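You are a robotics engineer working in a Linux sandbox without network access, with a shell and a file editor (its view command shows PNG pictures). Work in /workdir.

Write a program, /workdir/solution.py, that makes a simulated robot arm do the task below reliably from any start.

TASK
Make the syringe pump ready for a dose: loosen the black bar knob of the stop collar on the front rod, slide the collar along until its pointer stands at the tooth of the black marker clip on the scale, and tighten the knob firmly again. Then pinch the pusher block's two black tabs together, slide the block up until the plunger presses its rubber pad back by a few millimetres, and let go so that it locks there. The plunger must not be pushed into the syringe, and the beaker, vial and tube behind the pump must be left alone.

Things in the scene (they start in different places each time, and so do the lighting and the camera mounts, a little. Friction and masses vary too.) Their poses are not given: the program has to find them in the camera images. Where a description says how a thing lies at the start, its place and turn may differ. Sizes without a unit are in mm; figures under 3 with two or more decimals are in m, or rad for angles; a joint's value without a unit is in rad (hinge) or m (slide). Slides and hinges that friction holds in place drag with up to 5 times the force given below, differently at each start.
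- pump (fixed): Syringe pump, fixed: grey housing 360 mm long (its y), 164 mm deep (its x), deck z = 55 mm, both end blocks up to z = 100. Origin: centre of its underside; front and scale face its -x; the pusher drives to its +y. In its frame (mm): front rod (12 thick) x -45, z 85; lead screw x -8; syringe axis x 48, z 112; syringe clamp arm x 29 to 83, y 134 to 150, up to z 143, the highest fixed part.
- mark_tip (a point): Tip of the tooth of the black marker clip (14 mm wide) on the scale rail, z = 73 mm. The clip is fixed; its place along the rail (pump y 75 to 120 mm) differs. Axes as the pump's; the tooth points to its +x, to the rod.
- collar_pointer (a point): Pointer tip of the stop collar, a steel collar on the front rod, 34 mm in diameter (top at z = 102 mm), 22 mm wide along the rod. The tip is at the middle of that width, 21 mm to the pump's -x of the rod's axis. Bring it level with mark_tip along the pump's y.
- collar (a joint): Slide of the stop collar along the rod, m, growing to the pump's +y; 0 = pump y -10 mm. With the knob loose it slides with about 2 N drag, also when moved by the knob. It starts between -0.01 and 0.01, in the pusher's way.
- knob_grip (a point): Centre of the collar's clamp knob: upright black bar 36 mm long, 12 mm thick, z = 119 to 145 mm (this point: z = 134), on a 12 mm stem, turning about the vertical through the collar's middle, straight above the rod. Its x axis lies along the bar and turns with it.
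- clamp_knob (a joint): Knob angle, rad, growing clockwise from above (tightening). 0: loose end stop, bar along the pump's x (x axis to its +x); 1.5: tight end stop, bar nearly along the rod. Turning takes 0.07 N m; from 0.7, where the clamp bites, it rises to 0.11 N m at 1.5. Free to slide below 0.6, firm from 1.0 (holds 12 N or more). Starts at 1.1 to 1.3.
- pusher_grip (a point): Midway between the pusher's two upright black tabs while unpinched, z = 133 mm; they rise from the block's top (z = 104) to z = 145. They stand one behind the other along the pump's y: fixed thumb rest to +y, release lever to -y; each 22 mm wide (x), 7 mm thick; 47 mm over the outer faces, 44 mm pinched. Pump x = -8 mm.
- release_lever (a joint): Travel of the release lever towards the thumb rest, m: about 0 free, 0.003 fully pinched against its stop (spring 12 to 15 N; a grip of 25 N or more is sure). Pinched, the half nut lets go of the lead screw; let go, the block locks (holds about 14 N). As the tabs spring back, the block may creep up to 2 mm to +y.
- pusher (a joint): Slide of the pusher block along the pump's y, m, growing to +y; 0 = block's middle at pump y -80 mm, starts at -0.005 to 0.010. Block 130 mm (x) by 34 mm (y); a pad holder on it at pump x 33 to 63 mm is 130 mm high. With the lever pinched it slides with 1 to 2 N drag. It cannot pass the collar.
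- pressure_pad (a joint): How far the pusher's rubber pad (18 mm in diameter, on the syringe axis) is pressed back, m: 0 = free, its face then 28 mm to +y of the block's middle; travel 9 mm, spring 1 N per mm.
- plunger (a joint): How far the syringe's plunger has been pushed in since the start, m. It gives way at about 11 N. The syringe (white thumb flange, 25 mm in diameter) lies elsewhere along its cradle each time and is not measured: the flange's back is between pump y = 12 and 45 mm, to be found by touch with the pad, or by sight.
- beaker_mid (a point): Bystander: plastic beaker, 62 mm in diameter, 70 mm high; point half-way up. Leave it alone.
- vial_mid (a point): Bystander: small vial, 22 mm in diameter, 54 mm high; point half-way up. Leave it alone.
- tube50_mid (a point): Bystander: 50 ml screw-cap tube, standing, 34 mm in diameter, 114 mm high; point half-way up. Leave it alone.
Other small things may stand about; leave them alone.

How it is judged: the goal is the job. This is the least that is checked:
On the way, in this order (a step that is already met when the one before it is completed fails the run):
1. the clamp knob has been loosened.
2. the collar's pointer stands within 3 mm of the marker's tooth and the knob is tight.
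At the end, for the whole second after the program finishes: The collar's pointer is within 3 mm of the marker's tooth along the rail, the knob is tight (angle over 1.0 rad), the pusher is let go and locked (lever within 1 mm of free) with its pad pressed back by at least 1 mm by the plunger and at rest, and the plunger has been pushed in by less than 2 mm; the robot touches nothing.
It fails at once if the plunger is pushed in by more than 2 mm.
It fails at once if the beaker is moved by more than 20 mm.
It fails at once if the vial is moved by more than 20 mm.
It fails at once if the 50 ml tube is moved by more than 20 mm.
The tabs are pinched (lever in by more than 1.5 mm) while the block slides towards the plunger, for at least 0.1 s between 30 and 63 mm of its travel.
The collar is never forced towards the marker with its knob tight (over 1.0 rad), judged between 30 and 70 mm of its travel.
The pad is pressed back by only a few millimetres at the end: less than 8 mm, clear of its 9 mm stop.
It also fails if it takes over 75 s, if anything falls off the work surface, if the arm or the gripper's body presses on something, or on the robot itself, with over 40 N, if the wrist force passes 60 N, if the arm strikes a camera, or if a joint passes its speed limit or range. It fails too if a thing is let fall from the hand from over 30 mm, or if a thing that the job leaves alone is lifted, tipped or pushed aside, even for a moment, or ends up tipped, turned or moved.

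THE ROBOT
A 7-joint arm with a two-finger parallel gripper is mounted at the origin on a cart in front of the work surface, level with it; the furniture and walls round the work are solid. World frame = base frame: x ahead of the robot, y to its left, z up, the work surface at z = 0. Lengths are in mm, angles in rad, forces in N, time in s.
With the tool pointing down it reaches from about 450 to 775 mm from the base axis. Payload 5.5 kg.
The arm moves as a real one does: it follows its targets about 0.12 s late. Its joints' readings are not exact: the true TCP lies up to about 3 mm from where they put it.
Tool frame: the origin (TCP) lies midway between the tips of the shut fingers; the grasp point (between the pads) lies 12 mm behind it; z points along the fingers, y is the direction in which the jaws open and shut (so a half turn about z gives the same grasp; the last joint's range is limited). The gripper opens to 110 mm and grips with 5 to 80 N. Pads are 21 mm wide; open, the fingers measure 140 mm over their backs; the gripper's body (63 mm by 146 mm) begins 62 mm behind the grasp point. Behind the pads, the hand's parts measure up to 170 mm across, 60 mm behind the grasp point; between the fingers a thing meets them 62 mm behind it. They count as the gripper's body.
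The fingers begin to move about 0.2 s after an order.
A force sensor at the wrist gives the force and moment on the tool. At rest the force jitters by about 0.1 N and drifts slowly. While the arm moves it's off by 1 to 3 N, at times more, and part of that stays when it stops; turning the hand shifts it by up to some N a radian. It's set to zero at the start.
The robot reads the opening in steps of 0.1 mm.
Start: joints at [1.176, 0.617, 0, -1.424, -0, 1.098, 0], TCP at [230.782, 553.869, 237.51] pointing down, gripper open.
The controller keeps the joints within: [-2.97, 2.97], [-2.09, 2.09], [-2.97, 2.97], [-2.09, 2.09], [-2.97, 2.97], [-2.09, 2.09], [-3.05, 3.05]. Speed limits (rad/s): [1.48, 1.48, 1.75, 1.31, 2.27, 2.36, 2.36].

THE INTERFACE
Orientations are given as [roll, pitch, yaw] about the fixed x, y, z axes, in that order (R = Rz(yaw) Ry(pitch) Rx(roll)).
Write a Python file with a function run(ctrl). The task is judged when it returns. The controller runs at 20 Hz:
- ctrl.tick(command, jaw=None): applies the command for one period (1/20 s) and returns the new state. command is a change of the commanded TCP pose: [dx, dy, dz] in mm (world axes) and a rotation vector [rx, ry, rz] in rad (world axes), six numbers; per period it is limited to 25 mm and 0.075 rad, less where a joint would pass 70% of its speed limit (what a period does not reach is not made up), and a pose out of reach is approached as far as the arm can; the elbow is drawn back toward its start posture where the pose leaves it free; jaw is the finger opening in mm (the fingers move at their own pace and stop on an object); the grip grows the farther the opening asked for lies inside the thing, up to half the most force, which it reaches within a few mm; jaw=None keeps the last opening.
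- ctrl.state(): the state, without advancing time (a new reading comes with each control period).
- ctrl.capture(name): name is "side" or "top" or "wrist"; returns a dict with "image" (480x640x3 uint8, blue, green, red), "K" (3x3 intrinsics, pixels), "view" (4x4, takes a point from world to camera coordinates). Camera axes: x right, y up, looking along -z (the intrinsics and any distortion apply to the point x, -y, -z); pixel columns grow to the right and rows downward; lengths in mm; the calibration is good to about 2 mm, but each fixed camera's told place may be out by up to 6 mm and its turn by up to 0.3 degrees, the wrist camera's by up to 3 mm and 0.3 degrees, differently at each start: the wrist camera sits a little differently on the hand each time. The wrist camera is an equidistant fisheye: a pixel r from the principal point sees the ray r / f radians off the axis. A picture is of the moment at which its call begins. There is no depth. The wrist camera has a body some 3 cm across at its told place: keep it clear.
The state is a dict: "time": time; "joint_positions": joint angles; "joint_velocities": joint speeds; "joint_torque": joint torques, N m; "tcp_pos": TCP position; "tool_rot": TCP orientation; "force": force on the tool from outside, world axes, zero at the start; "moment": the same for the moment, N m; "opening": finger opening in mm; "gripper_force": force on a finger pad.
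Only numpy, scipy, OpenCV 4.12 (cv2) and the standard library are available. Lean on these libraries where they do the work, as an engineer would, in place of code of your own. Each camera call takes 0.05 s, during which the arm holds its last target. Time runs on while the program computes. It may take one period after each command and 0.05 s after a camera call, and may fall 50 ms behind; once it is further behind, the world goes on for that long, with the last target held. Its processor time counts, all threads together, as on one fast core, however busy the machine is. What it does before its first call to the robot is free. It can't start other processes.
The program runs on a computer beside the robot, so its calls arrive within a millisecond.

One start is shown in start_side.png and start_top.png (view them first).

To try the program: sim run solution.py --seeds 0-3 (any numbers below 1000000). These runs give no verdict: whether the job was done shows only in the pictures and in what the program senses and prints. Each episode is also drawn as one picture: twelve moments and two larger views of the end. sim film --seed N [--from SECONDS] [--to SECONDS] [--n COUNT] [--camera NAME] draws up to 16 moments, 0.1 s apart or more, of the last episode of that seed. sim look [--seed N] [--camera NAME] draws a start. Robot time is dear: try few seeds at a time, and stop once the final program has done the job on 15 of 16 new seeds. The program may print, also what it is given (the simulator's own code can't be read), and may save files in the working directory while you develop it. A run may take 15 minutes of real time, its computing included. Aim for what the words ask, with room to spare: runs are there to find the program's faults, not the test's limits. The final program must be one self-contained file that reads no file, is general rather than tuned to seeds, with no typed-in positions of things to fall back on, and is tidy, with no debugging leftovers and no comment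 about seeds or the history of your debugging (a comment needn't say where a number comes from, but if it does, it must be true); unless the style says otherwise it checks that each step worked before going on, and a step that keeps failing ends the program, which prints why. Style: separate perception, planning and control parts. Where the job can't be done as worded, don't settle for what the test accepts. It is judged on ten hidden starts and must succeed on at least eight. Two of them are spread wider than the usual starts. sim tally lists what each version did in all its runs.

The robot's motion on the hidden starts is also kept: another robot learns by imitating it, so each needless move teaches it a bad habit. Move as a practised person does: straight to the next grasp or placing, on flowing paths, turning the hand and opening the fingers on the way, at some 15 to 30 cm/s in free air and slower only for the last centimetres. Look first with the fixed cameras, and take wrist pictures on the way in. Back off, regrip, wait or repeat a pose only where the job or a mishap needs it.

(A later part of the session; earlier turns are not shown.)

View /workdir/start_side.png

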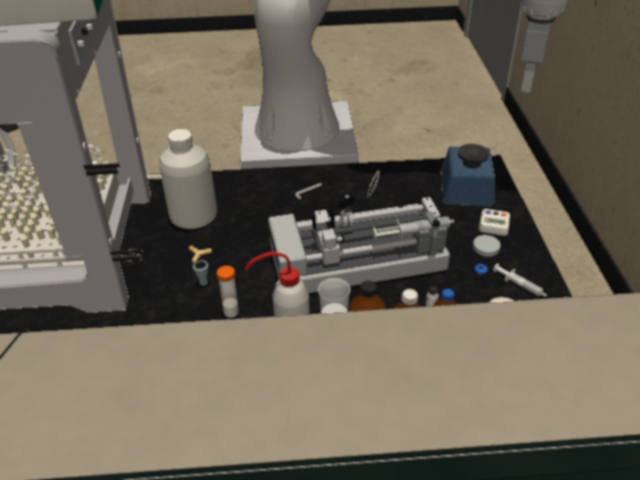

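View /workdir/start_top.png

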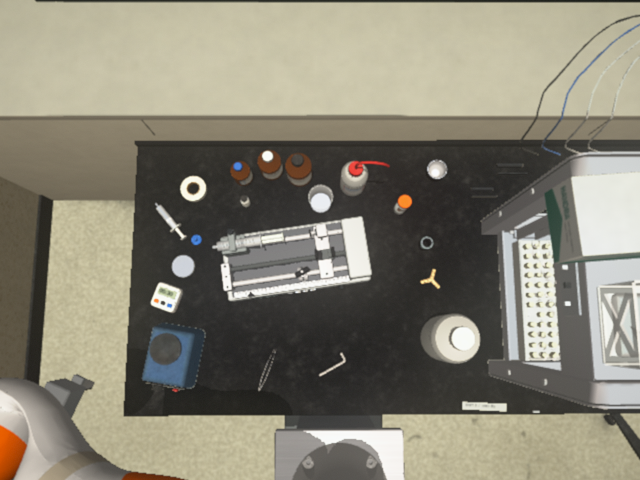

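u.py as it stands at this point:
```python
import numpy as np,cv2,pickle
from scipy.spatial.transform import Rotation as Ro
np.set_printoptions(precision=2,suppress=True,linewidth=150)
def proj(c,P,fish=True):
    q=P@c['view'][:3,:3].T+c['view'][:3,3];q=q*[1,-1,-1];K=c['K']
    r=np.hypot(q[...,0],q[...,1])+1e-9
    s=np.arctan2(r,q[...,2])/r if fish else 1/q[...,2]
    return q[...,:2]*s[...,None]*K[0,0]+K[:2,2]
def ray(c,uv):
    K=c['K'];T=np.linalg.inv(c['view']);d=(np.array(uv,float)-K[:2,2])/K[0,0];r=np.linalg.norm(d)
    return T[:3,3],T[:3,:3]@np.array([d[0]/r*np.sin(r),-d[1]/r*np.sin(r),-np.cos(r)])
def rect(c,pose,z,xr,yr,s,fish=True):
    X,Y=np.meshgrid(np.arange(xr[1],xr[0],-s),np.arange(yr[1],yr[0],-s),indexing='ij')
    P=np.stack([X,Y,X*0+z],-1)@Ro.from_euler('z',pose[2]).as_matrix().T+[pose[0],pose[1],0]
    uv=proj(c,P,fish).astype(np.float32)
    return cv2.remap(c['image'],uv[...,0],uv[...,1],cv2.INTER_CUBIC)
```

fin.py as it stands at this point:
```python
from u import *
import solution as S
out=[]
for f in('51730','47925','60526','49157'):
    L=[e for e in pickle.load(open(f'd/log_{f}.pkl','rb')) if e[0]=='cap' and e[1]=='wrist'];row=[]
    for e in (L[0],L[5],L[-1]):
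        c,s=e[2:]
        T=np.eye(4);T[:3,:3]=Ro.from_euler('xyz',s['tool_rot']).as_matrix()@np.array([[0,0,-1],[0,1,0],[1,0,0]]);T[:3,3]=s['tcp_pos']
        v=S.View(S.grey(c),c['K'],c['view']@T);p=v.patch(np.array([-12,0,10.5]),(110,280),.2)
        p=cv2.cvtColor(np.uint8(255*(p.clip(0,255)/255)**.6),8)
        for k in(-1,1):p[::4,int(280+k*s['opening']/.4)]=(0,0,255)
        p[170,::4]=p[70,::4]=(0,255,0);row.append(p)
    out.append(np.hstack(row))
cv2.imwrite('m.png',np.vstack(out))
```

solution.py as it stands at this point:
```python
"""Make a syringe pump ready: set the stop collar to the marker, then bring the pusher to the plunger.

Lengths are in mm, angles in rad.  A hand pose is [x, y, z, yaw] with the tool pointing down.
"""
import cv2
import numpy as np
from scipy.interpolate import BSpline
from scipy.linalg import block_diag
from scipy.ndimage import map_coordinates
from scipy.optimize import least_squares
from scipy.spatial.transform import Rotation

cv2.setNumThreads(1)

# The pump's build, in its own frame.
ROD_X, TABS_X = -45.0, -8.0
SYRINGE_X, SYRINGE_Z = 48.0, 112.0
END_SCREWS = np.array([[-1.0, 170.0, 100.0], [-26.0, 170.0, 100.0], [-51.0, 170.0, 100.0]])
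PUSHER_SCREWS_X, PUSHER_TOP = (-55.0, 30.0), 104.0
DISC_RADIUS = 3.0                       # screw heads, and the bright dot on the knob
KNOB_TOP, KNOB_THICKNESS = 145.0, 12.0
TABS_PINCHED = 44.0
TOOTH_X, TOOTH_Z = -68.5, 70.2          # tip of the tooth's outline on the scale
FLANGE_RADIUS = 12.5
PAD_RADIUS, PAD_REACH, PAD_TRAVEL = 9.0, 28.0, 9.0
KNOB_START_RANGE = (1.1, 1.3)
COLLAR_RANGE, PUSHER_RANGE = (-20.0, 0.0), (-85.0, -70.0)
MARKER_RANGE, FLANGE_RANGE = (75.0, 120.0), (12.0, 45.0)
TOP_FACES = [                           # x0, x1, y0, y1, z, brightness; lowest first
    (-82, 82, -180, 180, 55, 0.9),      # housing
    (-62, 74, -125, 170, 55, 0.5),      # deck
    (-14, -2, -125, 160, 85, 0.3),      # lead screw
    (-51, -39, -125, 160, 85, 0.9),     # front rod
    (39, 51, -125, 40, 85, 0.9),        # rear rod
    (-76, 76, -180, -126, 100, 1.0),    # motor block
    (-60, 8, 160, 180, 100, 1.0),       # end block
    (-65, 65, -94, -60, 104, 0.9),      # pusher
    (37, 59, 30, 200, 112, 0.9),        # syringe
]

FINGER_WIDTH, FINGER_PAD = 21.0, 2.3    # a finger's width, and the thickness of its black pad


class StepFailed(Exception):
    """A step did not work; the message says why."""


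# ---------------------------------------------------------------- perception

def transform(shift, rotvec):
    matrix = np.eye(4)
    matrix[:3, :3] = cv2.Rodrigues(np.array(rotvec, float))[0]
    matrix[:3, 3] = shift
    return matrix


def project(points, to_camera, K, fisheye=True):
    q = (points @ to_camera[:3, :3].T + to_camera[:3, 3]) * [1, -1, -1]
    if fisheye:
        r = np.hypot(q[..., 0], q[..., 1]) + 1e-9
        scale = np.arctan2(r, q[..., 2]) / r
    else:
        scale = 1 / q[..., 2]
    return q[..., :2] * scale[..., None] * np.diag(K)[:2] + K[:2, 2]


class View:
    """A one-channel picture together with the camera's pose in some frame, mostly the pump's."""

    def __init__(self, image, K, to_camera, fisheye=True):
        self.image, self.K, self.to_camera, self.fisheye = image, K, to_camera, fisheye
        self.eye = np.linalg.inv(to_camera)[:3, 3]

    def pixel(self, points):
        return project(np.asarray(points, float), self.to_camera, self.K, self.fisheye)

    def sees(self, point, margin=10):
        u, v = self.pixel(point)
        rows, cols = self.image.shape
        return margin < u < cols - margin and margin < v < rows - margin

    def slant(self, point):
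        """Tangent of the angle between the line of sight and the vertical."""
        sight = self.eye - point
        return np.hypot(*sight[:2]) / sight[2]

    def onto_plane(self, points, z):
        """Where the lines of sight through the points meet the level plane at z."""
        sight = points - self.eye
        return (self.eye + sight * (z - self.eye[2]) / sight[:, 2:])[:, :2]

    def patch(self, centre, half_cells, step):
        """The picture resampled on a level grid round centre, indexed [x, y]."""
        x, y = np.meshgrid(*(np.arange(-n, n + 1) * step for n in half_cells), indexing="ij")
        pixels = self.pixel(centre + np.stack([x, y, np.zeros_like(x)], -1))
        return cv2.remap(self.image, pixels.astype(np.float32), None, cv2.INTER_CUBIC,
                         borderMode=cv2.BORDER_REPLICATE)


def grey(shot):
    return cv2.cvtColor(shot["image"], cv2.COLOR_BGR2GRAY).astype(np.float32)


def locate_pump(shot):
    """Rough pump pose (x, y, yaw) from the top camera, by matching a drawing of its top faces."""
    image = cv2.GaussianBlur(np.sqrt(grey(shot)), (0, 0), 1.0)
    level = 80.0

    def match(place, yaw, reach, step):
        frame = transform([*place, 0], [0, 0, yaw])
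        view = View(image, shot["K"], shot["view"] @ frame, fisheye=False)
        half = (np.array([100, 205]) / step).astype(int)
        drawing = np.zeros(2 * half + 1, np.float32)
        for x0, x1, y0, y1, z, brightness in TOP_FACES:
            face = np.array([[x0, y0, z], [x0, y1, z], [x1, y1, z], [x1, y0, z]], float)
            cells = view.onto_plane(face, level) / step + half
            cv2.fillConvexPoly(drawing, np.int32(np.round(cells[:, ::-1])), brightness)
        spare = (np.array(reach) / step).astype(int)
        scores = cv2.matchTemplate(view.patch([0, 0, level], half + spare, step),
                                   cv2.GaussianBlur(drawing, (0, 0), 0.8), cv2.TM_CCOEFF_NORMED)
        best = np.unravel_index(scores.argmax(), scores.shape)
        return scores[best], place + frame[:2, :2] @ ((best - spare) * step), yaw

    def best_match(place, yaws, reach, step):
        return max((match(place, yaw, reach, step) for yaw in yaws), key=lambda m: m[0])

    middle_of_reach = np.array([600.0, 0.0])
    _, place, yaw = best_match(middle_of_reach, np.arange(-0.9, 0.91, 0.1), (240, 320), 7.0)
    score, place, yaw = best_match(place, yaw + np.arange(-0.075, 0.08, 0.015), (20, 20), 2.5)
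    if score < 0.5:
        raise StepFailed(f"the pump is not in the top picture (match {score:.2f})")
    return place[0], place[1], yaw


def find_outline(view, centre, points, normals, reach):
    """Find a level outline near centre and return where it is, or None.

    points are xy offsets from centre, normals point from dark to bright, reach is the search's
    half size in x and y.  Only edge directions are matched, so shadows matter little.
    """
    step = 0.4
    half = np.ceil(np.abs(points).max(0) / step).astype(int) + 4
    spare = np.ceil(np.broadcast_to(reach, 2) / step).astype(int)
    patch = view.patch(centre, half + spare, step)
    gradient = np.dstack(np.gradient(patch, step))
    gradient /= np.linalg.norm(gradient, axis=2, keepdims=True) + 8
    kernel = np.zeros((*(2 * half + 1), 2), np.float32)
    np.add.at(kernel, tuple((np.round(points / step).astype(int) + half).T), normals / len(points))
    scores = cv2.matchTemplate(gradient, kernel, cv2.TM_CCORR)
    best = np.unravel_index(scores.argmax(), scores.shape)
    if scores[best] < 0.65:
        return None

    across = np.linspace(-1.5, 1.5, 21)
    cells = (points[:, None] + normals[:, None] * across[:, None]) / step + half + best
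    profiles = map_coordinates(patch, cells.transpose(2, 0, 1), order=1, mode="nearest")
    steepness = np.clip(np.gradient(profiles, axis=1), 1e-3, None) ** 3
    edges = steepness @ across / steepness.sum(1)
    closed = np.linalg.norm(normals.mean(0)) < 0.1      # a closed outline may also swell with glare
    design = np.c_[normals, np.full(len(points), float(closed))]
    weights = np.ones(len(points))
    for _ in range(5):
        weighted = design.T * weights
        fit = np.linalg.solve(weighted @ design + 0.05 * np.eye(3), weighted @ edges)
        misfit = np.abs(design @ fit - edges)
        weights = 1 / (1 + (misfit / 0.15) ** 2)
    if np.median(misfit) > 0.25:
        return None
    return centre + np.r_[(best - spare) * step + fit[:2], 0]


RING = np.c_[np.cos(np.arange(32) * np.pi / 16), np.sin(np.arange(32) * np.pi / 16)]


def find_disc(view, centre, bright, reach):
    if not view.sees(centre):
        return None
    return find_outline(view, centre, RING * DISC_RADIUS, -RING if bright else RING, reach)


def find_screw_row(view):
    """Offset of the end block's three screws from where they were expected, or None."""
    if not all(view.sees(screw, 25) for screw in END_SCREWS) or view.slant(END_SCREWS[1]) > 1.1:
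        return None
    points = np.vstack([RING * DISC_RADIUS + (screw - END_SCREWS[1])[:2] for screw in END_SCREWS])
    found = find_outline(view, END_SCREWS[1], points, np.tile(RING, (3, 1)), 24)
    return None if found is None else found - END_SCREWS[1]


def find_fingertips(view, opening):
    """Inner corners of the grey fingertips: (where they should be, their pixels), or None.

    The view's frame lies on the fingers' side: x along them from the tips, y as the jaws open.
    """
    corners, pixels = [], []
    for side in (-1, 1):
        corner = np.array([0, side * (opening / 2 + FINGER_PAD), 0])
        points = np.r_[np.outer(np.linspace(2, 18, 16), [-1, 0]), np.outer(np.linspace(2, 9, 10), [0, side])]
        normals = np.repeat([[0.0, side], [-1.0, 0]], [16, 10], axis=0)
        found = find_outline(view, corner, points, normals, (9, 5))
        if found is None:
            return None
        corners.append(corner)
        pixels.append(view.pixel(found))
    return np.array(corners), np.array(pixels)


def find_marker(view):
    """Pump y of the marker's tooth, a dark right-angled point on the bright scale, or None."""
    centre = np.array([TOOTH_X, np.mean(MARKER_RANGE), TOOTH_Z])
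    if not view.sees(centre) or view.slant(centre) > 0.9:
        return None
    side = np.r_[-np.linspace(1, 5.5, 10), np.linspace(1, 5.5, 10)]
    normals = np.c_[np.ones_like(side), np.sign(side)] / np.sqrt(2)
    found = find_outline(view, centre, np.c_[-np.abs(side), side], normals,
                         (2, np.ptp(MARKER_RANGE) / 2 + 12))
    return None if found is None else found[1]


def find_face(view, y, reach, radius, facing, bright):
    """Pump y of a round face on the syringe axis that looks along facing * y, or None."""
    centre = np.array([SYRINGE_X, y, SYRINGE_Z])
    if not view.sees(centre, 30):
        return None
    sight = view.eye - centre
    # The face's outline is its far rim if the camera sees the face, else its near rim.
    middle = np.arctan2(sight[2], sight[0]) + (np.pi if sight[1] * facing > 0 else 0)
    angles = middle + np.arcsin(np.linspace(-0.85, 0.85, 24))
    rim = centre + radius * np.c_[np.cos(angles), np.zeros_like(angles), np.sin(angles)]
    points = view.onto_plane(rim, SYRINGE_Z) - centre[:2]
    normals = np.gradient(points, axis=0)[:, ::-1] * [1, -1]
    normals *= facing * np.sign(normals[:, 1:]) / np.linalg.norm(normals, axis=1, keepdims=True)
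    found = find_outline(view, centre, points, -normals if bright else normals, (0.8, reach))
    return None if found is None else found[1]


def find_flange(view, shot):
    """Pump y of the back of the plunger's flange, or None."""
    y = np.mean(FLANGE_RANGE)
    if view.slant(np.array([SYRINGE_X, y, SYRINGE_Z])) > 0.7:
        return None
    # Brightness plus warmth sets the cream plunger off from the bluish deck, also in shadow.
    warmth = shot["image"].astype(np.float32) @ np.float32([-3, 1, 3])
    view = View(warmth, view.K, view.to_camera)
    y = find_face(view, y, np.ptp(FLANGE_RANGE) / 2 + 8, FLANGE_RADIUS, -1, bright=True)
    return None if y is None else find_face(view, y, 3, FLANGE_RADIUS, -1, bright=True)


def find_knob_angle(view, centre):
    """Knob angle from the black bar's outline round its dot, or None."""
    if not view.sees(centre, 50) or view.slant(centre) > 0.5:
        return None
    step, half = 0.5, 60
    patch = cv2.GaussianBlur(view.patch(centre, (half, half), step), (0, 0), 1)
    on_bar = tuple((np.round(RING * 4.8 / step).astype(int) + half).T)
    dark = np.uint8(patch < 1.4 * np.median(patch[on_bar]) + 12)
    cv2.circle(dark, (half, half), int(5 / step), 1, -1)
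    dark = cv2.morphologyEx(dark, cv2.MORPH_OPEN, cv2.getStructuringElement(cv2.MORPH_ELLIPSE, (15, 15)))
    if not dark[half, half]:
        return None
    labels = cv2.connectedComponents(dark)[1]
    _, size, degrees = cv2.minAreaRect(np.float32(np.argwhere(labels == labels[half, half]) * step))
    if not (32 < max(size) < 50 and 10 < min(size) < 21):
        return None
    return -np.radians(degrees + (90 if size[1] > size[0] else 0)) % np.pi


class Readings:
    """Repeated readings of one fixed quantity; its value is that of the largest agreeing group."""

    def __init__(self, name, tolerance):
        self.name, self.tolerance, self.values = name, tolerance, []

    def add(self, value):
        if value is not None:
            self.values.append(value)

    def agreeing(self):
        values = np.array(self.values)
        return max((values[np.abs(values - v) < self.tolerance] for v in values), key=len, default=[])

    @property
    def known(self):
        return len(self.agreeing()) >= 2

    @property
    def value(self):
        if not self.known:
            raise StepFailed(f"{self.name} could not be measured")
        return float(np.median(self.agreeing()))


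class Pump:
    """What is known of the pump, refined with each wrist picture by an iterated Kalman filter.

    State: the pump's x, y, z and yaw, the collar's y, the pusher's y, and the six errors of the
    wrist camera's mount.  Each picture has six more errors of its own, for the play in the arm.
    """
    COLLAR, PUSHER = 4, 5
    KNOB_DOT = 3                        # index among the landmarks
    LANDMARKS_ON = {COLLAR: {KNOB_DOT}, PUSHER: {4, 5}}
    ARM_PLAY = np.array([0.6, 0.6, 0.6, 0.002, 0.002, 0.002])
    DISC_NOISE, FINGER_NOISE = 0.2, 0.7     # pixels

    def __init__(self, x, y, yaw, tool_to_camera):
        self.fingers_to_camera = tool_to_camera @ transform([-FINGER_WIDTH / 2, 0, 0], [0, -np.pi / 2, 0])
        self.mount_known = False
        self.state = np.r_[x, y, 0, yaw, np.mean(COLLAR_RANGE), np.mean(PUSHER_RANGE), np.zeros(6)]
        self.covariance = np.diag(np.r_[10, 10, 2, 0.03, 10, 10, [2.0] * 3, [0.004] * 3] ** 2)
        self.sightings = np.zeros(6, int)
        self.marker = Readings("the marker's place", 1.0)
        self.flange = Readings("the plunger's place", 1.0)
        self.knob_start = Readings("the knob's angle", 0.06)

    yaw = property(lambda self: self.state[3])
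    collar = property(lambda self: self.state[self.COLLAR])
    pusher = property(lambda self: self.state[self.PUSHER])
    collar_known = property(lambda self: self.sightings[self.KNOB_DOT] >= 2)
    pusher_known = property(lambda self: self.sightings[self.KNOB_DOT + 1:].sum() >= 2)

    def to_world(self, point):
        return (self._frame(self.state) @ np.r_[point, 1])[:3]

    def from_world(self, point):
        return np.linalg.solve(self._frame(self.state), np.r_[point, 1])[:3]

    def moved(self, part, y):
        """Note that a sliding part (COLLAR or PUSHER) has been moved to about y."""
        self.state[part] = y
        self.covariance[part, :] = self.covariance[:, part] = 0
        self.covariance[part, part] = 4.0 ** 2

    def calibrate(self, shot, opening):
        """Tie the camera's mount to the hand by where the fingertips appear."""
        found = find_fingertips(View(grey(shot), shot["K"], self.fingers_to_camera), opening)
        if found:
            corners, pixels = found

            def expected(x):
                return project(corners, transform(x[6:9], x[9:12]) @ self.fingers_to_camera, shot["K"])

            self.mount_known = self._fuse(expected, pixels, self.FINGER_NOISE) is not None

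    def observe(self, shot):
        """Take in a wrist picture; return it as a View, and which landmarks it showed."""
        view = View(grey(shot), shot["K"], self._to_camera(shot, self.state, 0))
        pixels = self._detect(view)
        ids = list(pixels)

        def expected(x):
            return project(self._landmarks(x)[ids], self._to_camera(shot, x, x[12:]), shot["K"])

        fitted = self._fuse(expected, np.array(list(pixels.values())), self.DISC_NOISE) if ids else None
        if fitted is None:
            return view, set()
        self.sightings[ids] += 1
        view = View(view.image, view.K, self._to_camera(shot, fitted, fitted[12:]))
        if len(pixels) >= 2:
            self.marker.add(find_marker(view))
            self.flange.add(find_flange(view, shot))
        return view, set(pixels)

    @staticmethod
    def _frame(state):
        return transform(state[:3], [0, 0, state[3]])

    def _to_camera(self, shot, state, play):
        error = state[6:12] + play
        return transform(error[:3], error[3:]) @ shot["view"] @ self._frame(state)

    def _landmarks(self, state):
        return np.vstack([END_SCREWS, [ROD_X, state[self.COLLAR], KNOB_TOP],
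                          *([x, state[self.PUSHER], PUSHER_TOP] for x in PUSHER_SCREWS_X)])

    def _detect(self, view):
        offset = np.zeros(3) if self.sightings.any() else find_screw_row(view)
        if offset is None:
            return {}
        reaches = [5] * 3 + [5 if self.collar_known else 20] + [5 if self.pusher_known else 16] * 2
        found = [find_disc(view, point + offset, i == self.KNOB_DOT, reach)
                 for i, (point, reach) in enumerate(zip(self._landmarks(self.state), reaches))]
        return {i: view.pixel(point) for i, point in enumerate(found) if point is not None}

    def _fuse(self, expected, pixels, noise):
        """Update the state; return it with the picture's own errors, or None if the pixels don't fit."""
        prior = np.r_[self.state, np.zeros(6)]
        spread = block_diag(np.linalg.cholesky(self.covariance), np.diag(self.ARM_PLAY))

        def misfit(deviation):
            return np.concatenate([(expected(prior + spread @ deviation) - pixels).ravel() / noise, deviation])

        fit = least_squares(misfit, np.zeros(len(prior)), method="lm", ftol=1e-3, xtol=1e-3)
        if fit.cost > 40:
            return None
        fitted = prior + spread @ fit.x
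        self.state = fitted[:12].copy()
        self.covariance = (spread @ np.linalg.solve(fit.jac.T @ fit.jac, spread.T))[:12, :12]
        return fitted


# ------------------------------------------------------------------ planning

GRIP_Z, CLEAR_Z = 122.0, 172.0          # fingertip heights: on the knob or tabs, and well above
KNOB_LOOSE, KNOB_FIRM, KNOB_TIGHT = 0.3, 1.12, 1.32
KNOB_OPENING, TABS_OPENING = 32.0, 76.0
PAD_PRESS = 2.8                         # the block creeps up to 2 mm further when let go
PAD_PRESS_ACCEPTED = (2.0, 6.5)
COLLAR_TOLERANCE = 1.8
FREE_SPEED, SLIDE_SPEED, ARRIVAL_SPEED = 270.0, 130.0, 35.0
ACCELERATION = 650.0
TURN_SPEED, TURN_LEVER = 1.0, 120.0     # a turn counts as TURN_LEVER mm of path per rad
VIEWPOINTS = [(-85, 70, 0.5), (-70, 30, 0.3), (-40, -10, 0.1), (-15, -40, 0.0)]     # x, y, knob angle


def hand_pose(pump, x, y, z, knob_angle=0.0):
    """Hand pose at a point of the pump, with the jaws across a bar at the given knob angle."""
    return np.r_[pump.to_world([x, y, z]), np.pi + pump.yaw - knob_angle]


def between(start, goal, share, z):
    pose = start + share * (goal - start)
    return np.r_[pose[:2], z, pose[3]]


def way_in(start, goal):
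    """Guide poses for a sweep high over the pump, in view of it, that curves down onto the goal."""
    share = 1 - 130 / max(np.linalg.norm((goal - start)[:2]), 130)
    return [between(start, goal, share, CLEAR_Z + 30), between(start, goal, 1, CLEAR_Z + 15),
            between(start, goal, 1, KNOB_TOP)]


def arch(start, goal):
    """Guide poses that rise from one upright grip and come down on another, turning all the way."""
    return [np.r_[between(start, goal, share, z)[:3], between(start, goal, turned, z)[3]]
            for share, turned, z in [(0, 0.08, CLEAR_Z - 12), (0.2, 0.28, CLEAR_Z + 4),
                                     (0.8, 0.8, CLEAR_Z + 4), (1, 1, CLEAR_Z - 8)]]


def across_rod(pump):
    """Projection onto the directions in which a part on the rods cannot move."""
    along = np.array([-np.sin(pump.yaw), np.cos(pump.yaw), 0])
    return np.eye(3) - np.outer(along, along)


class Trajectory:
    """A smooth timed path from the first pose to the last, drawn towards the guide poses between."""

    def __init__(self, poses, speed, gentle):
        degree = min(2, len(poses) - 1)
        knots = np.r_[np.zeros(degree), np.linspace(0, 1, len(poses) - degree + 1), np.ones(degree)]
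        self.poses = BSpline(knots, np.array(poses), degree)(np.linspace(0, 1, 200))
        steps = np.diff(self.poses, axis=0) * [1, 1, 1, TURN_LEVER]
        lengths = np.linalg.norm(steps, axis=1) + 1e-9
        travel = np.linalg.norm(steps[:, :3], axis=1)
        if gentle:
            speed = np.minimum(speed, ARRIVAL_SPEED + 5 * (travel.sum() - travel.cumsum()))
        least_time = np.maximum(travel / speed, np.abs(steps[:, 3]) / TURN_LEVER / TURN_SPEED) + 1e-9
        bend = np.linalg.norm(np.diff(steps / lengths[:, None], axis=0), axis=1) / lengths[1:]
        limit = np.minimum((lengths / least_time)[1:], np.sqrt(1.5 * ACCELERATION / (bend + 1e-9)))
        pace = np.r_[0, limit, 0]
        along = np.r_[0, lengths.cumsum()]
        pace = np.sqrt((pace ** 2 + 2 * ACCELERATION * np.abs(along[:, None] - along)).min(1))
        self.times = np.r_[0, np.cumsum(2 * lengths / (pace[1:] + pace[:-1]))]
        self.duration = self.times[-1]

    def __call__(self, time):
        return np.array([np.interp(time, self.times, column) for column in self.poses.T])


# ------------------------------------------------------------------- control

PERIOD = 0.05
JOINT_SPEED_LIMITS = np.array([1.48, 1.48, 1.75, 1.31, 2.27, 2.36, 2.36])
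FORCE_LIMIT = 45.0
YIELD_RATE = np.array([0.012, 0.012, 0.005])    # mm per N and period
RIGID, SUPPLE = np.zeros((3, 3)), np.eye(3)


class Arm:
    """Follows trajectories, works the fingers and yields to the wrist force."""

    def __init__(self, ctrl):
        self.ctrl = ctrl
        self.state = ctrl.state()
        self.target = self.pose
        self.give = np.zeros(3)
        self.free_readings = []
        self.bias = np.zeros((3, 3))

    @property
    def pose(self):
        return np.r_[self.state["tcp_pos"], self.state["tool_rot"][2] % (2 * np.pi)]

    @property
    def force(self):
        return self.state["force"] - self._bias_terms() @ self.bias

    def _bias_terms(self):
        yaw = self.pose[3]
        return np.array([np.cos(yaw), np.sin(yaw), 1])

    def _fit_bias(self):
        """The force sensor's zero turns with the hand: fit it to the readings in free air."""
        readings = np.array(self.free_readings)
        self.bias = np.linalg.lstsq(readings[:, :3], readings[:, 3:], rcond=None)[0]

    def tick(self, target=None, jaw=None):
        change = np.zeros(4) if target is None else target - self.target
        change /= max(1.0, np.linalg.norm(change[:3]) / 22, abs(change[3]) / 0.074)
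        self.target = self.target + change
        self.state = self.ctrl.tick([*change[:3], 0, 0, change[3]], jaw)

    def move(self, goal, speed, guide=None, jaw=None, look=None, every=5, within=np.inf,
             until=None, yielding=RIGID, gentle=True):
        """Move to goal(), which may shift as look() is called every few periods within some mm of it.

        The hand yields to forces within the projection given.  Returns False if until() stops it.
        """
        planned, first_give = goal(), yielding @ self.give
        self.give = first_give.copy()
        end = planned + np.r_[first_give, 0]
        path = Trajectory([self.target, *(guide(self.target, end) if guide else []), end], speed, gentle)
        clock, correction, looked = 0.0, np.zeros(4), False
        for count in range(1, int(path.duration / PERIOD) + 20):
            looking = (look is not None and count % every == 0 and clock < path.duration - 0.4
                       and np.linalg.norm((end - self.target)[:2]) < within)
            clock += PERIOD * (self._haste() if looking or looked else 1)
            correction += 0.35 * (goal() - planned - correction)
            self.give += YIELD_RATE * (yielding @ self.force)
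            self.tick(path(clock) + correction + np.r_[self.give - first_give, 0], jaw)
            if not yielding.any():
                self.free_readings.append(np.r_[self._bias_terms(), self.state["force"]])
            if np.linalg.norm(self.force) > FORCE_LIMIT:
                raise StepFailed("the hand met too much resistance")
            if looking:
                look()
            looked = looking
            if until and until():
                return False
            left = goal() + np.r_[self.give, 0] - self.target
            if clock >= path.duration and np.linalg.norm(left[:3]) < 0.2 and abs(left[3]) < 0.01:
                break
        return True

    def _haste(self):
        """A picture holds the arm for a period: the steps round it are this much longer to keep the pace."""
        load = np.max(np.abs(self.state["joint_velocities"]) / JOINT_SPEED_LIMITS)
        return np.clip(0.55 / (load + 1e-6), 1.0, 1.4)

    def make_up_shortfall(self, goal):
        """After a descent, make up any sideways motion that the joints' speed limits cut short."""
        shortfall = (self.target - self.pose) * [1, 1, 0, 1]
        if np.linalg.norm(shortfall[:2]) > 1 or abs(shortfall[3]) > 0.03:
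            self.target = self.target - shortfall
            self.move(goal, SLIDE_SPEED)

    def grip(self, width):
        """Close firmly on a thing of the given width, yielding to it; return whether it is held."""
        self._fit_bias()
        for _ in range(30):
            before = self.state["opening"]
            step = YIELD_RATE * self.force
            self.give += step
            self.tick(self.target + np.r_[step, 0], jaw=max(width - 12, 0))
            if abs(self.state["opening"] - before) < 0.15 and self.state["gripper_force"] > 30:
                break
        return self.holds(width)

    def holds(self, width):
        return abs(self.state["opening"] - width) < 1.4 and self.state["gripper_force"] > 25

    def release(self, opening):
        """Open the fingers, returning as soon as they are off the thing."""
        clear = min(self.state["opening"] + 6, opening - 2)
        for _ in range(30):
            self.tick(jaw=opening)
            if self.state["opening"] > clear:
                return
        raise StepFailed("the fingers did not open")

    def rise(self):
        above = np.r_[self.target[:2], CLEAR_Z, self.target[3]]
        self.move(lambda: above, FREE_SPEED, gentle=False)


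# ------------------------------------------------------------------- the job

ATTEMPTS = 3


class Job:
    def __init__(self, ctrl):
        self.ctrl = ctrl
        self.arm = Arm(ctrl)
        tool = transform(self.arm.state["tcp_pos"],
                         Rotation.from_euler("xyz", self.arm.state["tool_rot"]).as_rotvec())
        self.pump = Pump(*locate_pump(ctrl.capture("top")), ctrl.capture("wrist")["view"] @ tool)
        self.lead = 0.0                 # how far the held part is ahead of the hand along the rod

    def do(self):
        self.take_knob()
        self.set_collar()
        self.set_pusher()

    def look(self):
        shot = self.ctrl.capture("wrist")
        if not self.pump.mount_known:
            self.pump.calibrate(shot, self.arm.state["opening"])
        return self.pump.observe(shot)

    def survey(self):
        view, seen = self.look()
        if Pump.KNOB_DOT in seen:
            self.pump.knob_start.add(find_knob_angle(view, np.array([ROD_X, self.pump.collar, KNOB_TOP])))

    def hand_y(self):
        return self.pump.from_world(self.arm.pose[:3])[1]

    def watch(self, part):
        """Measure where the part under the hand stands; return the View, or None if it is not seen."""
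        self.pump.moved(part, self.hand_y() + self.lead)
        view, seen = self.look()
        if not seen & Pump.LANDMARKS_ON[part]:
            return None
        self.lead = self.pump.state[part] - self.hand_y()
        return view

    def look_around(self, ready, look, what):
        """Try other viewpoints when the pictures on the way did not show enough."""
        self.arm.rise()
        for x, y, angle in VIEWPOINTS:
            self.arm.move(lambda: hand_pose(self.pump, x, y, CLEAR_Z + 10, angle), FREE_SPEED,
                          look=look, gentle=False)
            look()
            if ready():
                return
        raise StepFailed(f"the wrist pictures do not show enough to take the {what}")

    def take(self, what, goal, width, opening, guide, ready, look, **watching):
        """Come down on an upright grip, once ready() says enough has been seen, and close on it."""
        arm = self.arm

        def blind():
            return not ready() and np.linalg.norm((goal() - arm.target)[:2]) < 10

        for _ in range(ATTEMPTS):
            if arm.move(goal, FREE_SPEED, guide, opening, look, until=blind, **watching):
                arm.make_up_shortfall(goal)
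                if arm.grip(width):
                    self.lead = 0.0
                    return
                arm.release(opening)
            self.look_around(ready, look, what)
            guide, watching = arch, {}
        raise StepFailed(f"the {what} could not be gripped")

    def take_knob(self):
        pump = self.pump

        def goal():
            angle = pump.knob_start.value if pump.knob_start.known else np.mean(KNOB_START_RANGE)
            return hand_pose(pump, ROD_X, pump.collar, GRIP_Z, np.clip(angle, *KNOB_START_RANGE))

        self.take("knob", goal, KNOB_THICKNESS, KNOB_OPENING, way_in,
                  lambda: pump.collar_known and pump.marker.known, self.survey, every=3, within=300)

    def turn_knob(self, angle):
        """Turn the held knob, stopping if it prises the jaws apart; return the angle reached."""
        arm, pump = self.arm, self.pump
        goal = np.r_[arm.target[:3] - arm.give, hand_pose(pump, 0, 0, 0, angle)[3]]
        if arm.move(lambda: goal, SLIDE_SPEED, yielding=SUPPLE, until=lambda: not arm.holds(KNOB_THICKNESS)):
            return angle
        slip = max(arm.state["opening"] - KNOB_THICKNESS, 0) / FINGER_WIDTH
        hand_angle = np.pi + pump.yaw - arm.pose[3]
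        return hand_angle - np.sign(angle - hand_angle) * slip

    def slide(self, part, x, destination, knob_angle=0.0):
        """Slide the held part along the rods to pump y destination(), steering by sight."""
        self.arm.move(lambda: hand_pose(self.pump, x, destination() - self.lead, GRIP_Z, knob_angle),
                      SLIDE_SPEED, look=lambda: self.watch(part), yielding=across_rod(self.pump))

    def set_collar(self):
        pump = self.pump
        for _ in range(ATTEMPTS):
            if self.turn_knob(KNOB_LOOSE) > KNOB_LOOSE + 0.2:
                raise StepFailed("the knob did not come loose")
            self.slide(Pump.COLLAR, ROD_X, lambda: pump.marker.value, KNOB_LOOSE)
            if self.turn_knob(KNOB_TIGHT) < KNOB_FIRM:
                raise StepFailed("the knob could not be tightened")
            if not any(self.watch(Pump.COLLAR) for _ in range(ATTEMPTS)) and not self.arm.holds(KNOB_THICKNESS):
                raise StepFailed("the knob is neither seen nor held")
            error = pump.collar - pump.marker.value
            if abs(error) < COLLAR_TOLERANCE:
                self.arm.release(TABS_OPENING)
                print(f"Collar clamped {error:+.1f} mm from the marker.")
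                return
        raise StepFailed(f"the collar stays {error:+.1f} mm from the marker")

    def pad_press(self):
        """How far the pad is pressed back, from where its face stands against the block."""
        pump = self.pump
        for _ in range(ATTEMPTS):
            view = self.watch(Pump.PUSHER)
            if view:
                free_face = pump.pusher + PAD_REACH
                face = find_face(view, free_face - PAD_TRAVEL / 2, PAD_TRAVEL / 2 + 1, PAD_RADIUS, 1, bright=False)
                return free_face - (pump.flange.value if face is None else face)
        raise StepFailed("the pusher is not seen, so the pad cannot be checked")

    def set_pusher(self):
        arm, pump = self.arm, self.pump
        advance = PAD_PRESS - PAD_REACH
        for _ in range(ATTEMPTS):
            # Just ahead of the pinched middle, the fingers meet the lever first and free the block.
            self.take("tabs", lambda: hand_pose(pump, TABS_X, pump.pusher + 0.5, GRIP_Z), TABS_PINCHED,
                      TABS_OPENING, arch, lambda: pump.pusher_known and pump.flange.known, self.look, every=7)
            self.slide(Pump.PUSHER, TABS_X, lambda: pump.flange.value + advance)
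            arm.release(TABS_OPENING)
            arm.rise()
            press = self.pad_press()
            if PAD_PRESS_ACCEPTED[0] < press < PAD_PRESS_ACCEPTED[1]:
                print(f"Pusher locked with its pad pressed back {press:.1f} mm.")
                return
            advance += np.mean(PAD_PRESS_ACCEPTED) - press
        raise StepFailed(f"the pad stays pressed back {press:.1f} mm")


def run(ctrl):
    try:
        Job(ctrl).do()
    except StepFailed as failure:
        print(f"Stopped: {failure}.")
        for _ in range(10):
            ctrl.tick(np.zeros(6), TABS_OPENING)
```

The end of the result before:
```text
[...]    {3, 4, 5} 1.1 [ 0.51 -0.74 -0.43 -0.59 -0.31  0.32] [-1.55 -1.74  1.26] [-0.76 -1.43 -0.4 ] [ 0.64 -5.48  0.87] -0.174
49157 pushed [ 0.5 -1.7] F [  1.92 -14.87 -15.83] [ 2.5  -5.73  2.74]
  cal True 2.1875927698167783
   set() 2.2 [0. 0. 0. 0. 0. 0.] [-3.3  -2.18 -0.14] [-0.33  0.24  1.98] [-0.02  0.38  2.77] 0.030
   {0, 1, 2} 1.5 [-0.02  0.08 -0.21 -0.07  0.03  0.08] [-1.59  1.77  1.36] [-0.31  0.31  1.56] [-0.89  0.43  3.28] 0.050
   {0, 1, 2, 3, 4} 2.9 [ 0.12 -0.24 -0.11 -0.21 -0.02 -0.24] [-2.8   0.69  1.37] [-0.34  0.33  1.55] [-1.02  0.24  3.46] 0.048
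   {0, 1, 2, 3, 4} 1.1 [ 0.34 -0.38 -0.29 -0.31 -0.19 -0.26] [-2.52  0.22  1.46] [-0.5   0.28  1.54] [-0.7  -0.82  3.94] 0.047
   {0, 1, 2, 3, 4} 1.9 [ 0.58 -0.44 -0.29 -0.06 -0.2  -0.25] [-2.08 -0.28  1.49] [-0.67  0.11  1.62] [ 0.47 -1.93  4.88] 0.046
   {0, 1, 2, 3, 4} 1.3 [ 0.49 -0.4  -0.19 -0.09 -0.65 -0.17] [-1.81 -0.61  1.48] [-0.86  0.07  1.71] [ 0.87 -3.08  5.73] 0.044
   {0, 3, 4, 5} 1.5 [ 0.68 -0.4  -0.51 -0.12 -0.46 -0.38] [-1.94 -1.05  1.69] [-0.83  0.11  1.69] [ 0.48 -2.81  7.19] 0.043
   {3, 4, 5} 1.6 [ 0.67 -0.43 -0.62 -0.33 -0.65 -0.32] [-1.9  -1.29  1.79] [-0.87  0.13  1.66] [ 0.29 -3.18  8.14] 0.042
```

```bash
cd /workdir; cat > rep2.py <<'E'
from u import *
import solution as S,sys,glob
Rm=lambda s:Ro.from_euler('xyz',s['tool_rot']).as_matrix()
def replay(f,fx=lambda i:i):
    A=pickle.load(open(f,'rb'))
    for e in A:
        if e[0]=='cap': e[2]['image']=fx(e[2]['image'])
    L=[e for e in A if e[0]=='cap' and e[1]=='wrist' and e[3]['time']>.5]
    s=L[0][3];T=np.eye(4);T[:3,:3]=Rm(s);T[:3,3]=s['tcp_pos']
    P=S.Pump(*S.locate_pump(A[0][2]),L[0][2]['view']@T);pin=False
    for e in L:
        c,s=e[2:];y=P.from_world(s['tcp_pos'])[1]
        if not P.mount_known:P.calibrate(c,s['opening'])
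        pin|=s['gripper_force']>20 and s['opening']>40
        if s['opening']<25:P.moved(4,y)
        if pin or e is L[-1]:P.moved(5,y)
        v,seen=P.observe(c);yield P,v,seen,c,s
if __name__=='__main__':
  R=[]
  for f,tr in(('51730',42.9),('47925',12.7),('60526',34.2),('49157',16.1)):
    for P,v,seen,c,s in replay(f'd/log_{f}.pkl'):
        y=S.find_flange(v,c);si=v.eye-[48,tr,112]
        if v.slant(np.array([48,28,112]))<.7 and v.sees([48,tr,112],30) and len(seen)>1:
            w=S.View(c['image'].astype('f4')@np.float32([-3,1,3]),v.K,v.to_camera)
            p=np.vstack([k.patch(np.array([48,tr,112]),(80,80),.2) for k in(w,v)]);p=cv2.cvtColor(np.uint8(p.clip(0,340)*.75),8);p[::4,80]=(0,0,255)
            cv2.putText(p,'%.2f %s'%(si[1]/si[2],'-' if y is None else '%.1f'%(y-tr)),(2,15),0,.5,(0,255,0),1);R.append((si[1]/si[2],p))
  I=[p for _,p in sorted(R,key=lambda r:r[0])];I+=[I[0]*0]*(-len(I)%12);cv2.imwrite('m.png',np.vstack([np.hstack(I[i:i+12]) for i in range(0,len(I),12)]))
E
python3 rep2.py
```

View /workdir/m.png

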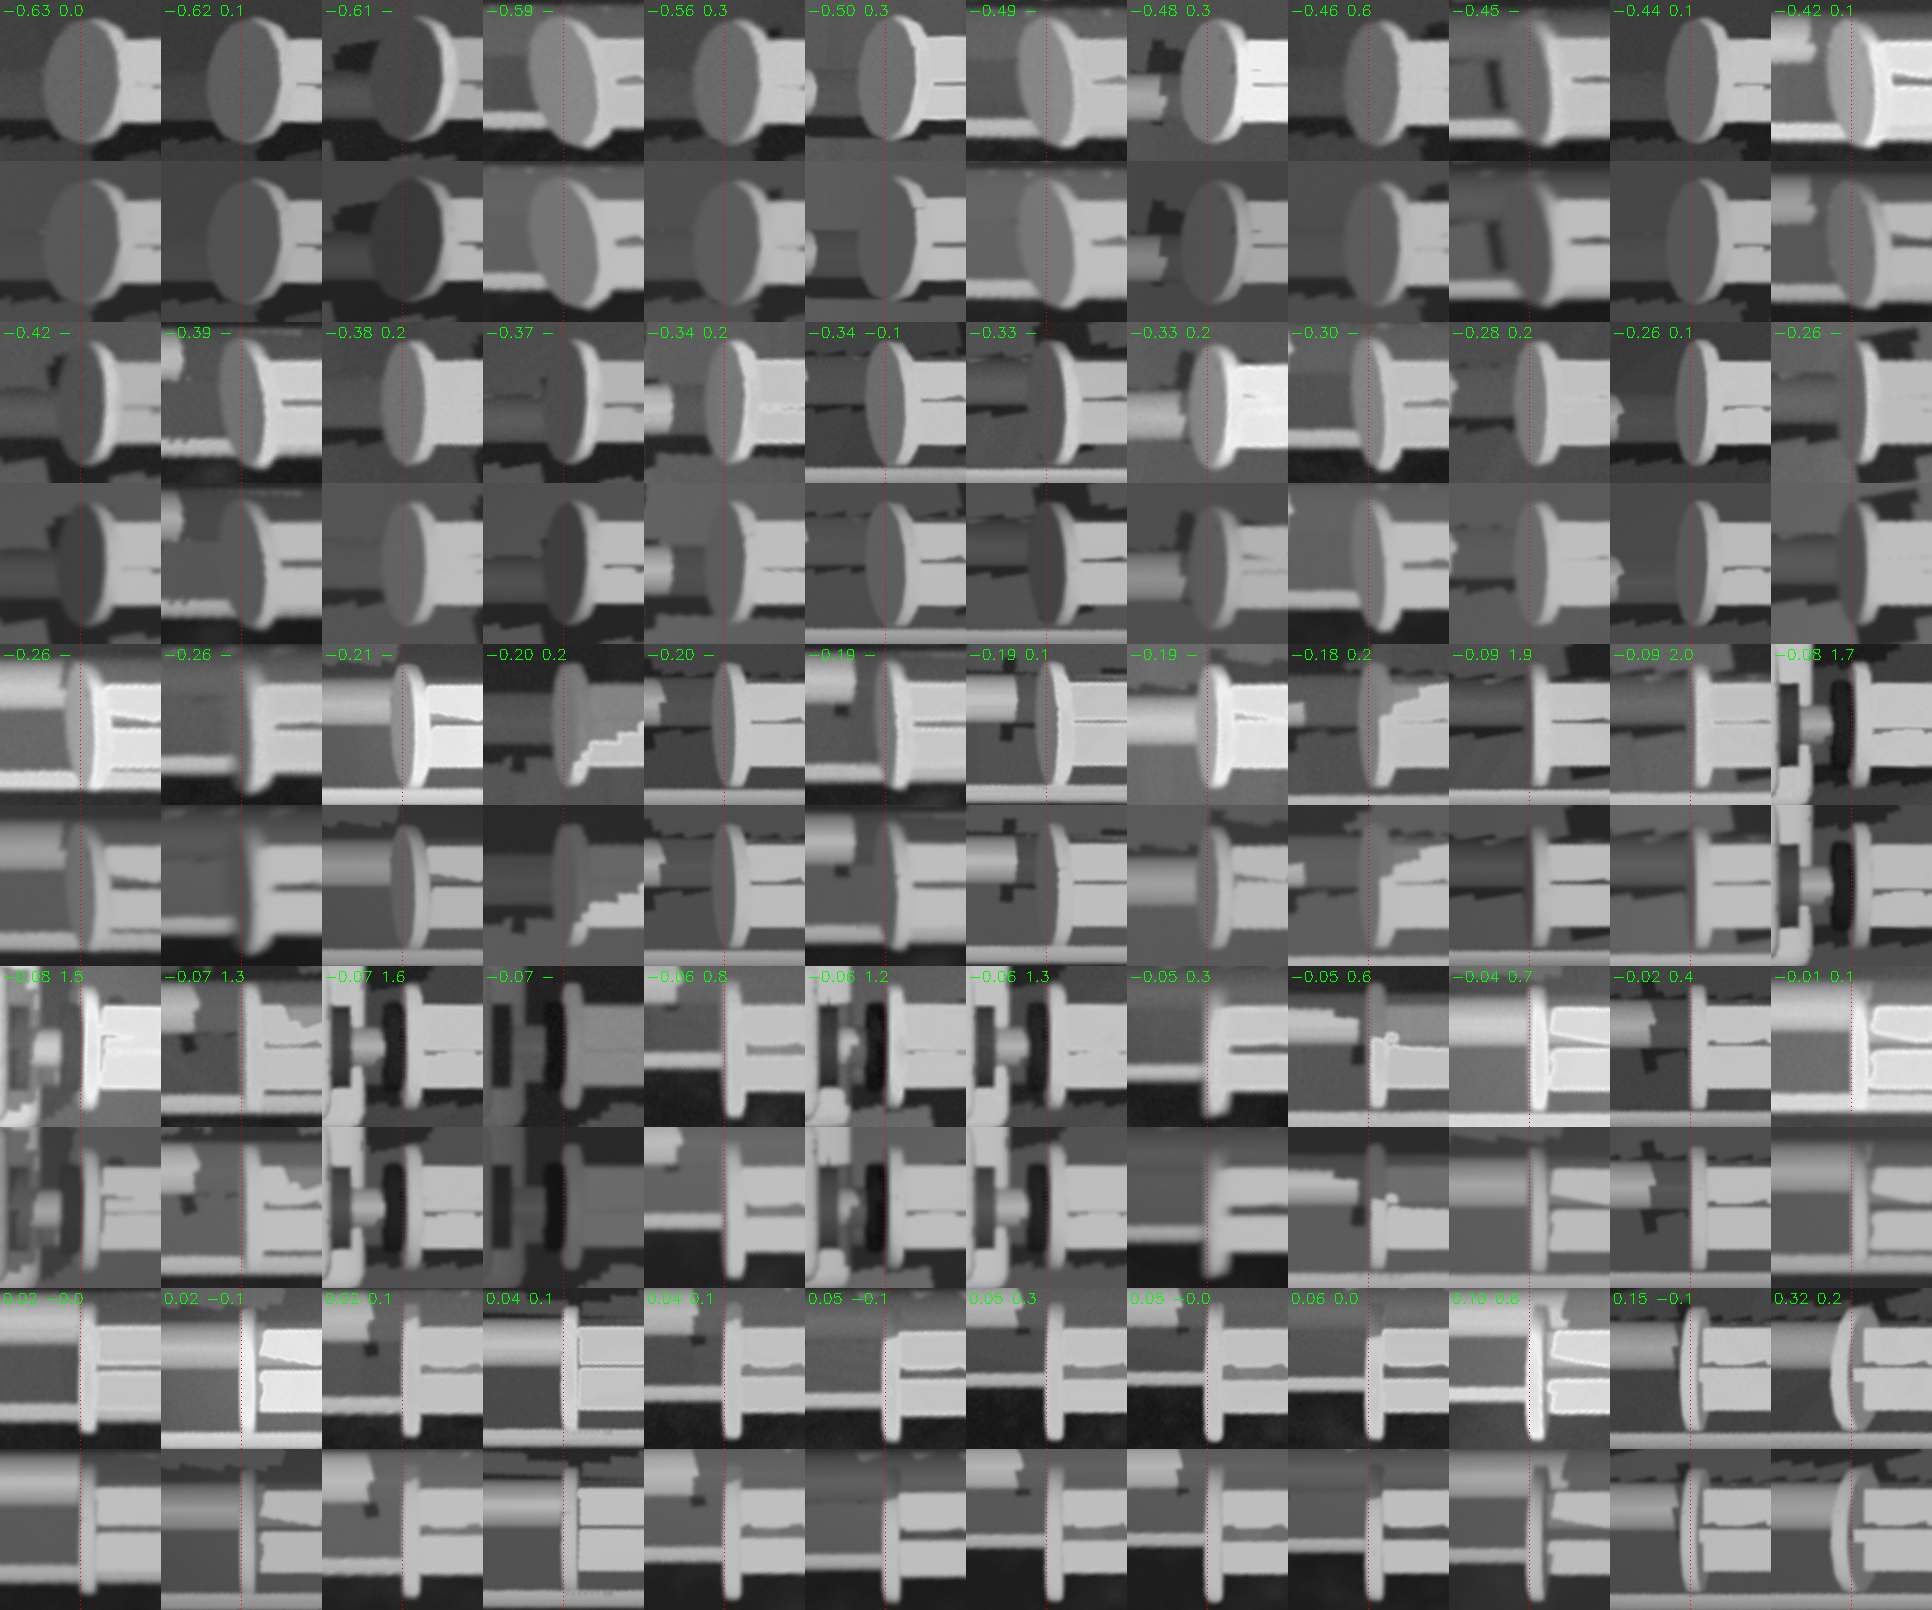

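```bash
cd /workdir; python3 - <<'E'
s=open('solution.py').read()
def rep(a,b):
    global s
    assert s.count(a)==1,a
    s=s.replace(a,b)
a=s.index("def find_face");b=s.index("def find_knob_angle")
s=s[:a]+'''def find_rim(view, y, reach, radius, near=True):
    """Pump y of a round face on the syringe axis, by its near or far rim (brighter to +y), or None."""
    centre = np.array([SYRINGE_X, y, SYRINGE_Z])
    if not view.sees(centre, 30) or view.slant(centre) > 0.7:
        return None
    sight = view.eye - centre
    angles = np.arctan2(sight[2], sight[0]) + (0 if near else np.pi) + np.arcsin(np.linspace(-0.85, 0.85, 24))
    rim = centre + radius * np.c_[np.cos(angles), np.zeros_like(angles), np.sin(angles)]
    points = view.onto_plane(rim, SYRINGE_Z) - centre[:2]
    normals = np.gradient(points, axis=0)[:, ::-1] * [1, -1]
    normals *= np.sign(normals[:, 1:]) / np.linalg.norm(normals, axis=1, keepdims=True)
    found = find_outline(view, centre, points, normals, (0.8, reach))
    return None if found is None else found[1]


def find_flange(view, shot):
    """Pump y of the back of the plunger's flange, or None."""
    # Brightness plus warmth sets the cream plunger off from the bluish deck, also in shadow.
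    warmth = shot["image"].astype(np.float32) @ np.float32([-3, 1, 3])
    view = View(warmth, view.K, view.to_camera)
    for near in (True, False):
        y = find_rim(view, np.mean(FLANGE_RANGE), np.ptp(FLANGE_RANGE) / 2 + 8, FLANGE_RADIUS, near)
        # The far rim is only distinct when the camera looks well onto the flange's back.
        if y is not None and (near or y - view.eye[1] > 0.17 * (view.eye[2] - SYRINGE_Z)):
            y = find_rim(view, y, 2, FLANGE_RADIUS, near)
            if y is not None:
                return y
    return None


'''+s[b:]
rep("find_face(view, free_face - PAD_TRAVEL / 2, PAD_TRAVEL / 2 + 1, PAD_RADIUS, 1, bright=False)","find_rim(view, free_face - PAD_TRAVEL / 2, PAD_TRAVEL / 2 + 1, PAD_RADIUS)")
rep("(9, 5)","(12, 7)")
rep('''        self.arm.move(lambda: hand_pose(self.pump, x, destination() - self.lead, GRIP_Z, knob_angle),
                      SLIDE_SPEED, look=lambda: self.watch(part), yielding=across_rod(self.pump))
''','''        arm, pump = self.arm, self.pump
        start = arm.target

        def goal():
            way = destination() - self.lead - pump.from_world(start[:3])[1]
            return start + np.r_[way * pump.along, 0]

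        arm.move(goal, SLIDE_SPEED, look=lambda: self.watch(part), every=4,
                 yielding=SUPPLE - np.outer(pump.along, pump.along))
''')
rep("def slide(self, part, x, destination, knob_angle=0.0)","def slide(self, part, destination)")
rep("ROD_X, lambda: pump.marker.value, KNOB_LOOSE)","lambda: pump.marker.value)")
rep("Pump.PUSHER, TABS_X, lambda","Pump.PUSHER, lambda")
a=s.index("def across_rod");b=s.index("class Trajectory");s=s[:a]+s[b:]
rep("    collar = property","    along = property(lambda self: np.array([-np.sin(self.yaw), np.cos(self.yaw), 0]))\n    collar = property")
rep("arm.target[:3] - arm.give, hand","arm.target[:3], hand")
rep('''        planned, first_give = goal(), yielding @ self.give
        self.give = first_give.copy()
        end = planned + np.r_[first_give, 0]
''','''        end = goal()
''')
rep("clock, correction, looked = 0.0, np.zeros(4), False","clock, correction, give, looked = 0.0, np.zeros(4), np.zeros(4), False")
rep("goal() - planned - correction","goal() - end - correction")
rep("self.give += YIELD_RATE * (y","give[:3] += YIELD_RATE * (y")
rep("np.r_[self.give - first_give, 0]","give")
rep("np.r_[self.give, 0]","give")
rep("        self.give = np.zeros(3)\n","")
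rep('''            step = YIELD_RATE * self.force
            self.give += step
            self.tick(self.target + np.r_[step, 0],''','''            self.tick(self.target + np.r_[YIELD_RATE * self.force, 0],''')
open('solution.py','w').write(s)
E
cat > stress.py <<'E'
from rep2 import *
rg=np.random.default_rng(0);U=lambda a:np.uint8(np.clip(a,0,255))
FX=dict(plain=lambda i:i,dim=lambda i:U(i*.5+rg.normal(0,1.5,i.shape)),bright=lambda i:U(i*1.5),noisy=lambda i:U(cv2.GaussianBlur(i,(0,0),.8)*[.85,1,1.1]+rg.normal(0,3,i.shape)))
for f in sys.argv[1:]:
  for n,fx in FX.items():
    kn=[];pre=None
    for P,v,seen,c,s in replay(f,fx):
        if s['opening']<25 and pre is None: pre=last
        last=(P.sightings.copy(),len(P.marker.values),P.mount_known)
        if 3 in seen and s['opening']>25:
            k=S.find_knob_angle(v,np.array([-45,P.collar,145]))
            if k and pre: kn.append(k)
    print(f[6:-4],n,pre,P.sightings,'mark',len(P.marker.values),np.percentile(P.marker.values or [0],[0,50,100]).round(1),'fl',np.round(P.flange.values,1),'knob after',np.array(kn))
E
python3 stress.py d/log*
```

```text
47925 plain (array([5, 5, 4, 6, 5, 2]), 7, True) [10 11  7 13 12  7] mark 13 [93.1 93.8 94.1] fl [12.6 12.1 11.9 12.5 12.7 13.3 12.5 12.3 12.4 12.3 12.4] knob after []
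47925 dim (array([5, 5, 4, 6, 5, 2]), 7, True) [10 11  7 13 12  5] mark 12 [93.2 93.7 94.2] fl [12.5 12.2 11.8 12.7 12.7 12.3 12.4 12.3 12.4] knob after []
47925 bright (array([2, 2, 1, 4, 4, 2]), 4, True) [ 7  8  4 11 11  6] mark 10 [93.3 93.8 94.1] fl [12.8 12.8 12.6 15.3 11.9 11.6 11.7 11.9 12. ] knob after []
47925 noisy (array([5, 5, 4, 6, 5, 2]), 7, True) [10 11  7 13 12  8] mark 13 [93.1 93.8 94.2] fl [12.6 12.3 11.8 12.5 12.8 13.4 12.6 12.3 12.4 12.4 11.8] knob after []
49157 plain (array([6, 5, 5, 6, 6, 2]), 7, True) [11 10  8 13 13  6] mark 12 [94.1 94.5 94.7] fl [16.1 15.8 15.6 15.8 16.3 15.7 16.3 15.6 15.5 15.8] knob after []
49157 dim (array([6, 5, 5, 6, 6, 2]), 7, True) [11 10  8 13 13  6] mark 12 [94.1 94.5 94.8] fl [16.1 15.9 15.6 15.9 16.2 15.7 16.3 15.6 15.5 15.7] knob after []
49157 bright (array([1, 1, 1, 1, 1, 0]), 1, True) [6 6 4 8 8 5] mark 6 [94.5 94.6 94.8] fl [15.6 15.6 16.4 15.5 15.  15.7] knob after []
49157 noisy (array([7, 6, 6, 6, 6, 2]), 8, True) [12 11  9 13 13  6] mark 13 [93.7 94.5 94.8] fl [16.1 15.7 15.6 15.9 16.3 15.8 16.3 15.6 15.6 15.9] knob after []
51730 plain (array([3, 3, 3, 4, 4, 2]), 3, True) [17 20 20 21 23 10] mark 17 [112.8 115.8 116.1] fl [42.4 42.2 41.9 41.7 42.2 42.3 42.6 42.8 43.1 42.9 43.2 43.  43.  42.8 42.6 42.6 42.4 42.9 42.4 42.  42.2 42.4 42.6 42.5 42.7 42.7] knob after [1.33]
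51730 dim (array([3, 3, 3, 4, 4, 2]), 3, True) [17 20 20 21 23  9] mark 16 [115.6 115.8 116.1] fl [42.1 42.3 41.8 41.7 42.2 42.3 42.6 42.8 43.1 42.8 43.2 43.1 43.  42.8 43.  42.6 42.6 42.3 42.2 42.1 42.2 42.4 42.5 42.6 42.7 42.8] knob after [1.33]
51730 bright (array([0, 0, 0, 0, 0, 0]), 0, True) [13 15 15 16 18  6] mark 12 [113.  115.9 116.2] fl [42.2 42.5 42.8 42.6 43.  42.8 41.9 43.1 42.1 42.  42.4 41.8 41.6 42.  42.2 42.4 42.4 42.5 42.5] knob after []
51730 noisy (array([3, 3, 3, 4, 4, 2]), 3, True) [17 20 20 21 23 11] mark 17 [112.7 115.9 116.2] fl [42.3 42.2 41.7 41.6 42.3 42.4 42.7 42.9 43.1 42.9 43.2 43.  43.  42.7 42.6 42.6 42.6 42.9 42.4 42.1 42.3 42.5 42.6 42.6 42.7 42.7] knob after [1.33]
60526 plain (array([4, 4, 4, 5, 5, 2]), 4, True) [11 11 10 12 13  6] mark 11 [107.1 107.4 107.6] fl [33.3 33.  32.7 33.6 33.9 34.2 34.1 34.1 33.8 33.7 33.9 33.8 34. ] knob after []
60526 dim (array([4, 4, 4, 5, 5, 1]), 3, True) [11 11 10 12 13  4] mark 10 [107.1 107.4 107.6] fl [33.3 33.  32.8 33.7 34.  34.1 34.  34.1 33.8 33.6 33.8 33.8 34. ] knob after []
60526 bright (array([0, 0, 0, 0, 0, 0]), 0, True) [0 0 0 0 0 0] mark 0 [0. 0. 0.] fl [] knob after []
60526 noisy (array([4, 4, 4, 5, 5, 2]), 5, True) [11 11 10 12 13  6] mark 12 [ 88.7 107.3 107.7] fl [33.3 33.1 32.7 33.6 33.9 34.2 34.  34.1 33.7 33.7 33.8 33.8 34. ] knob after []
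```

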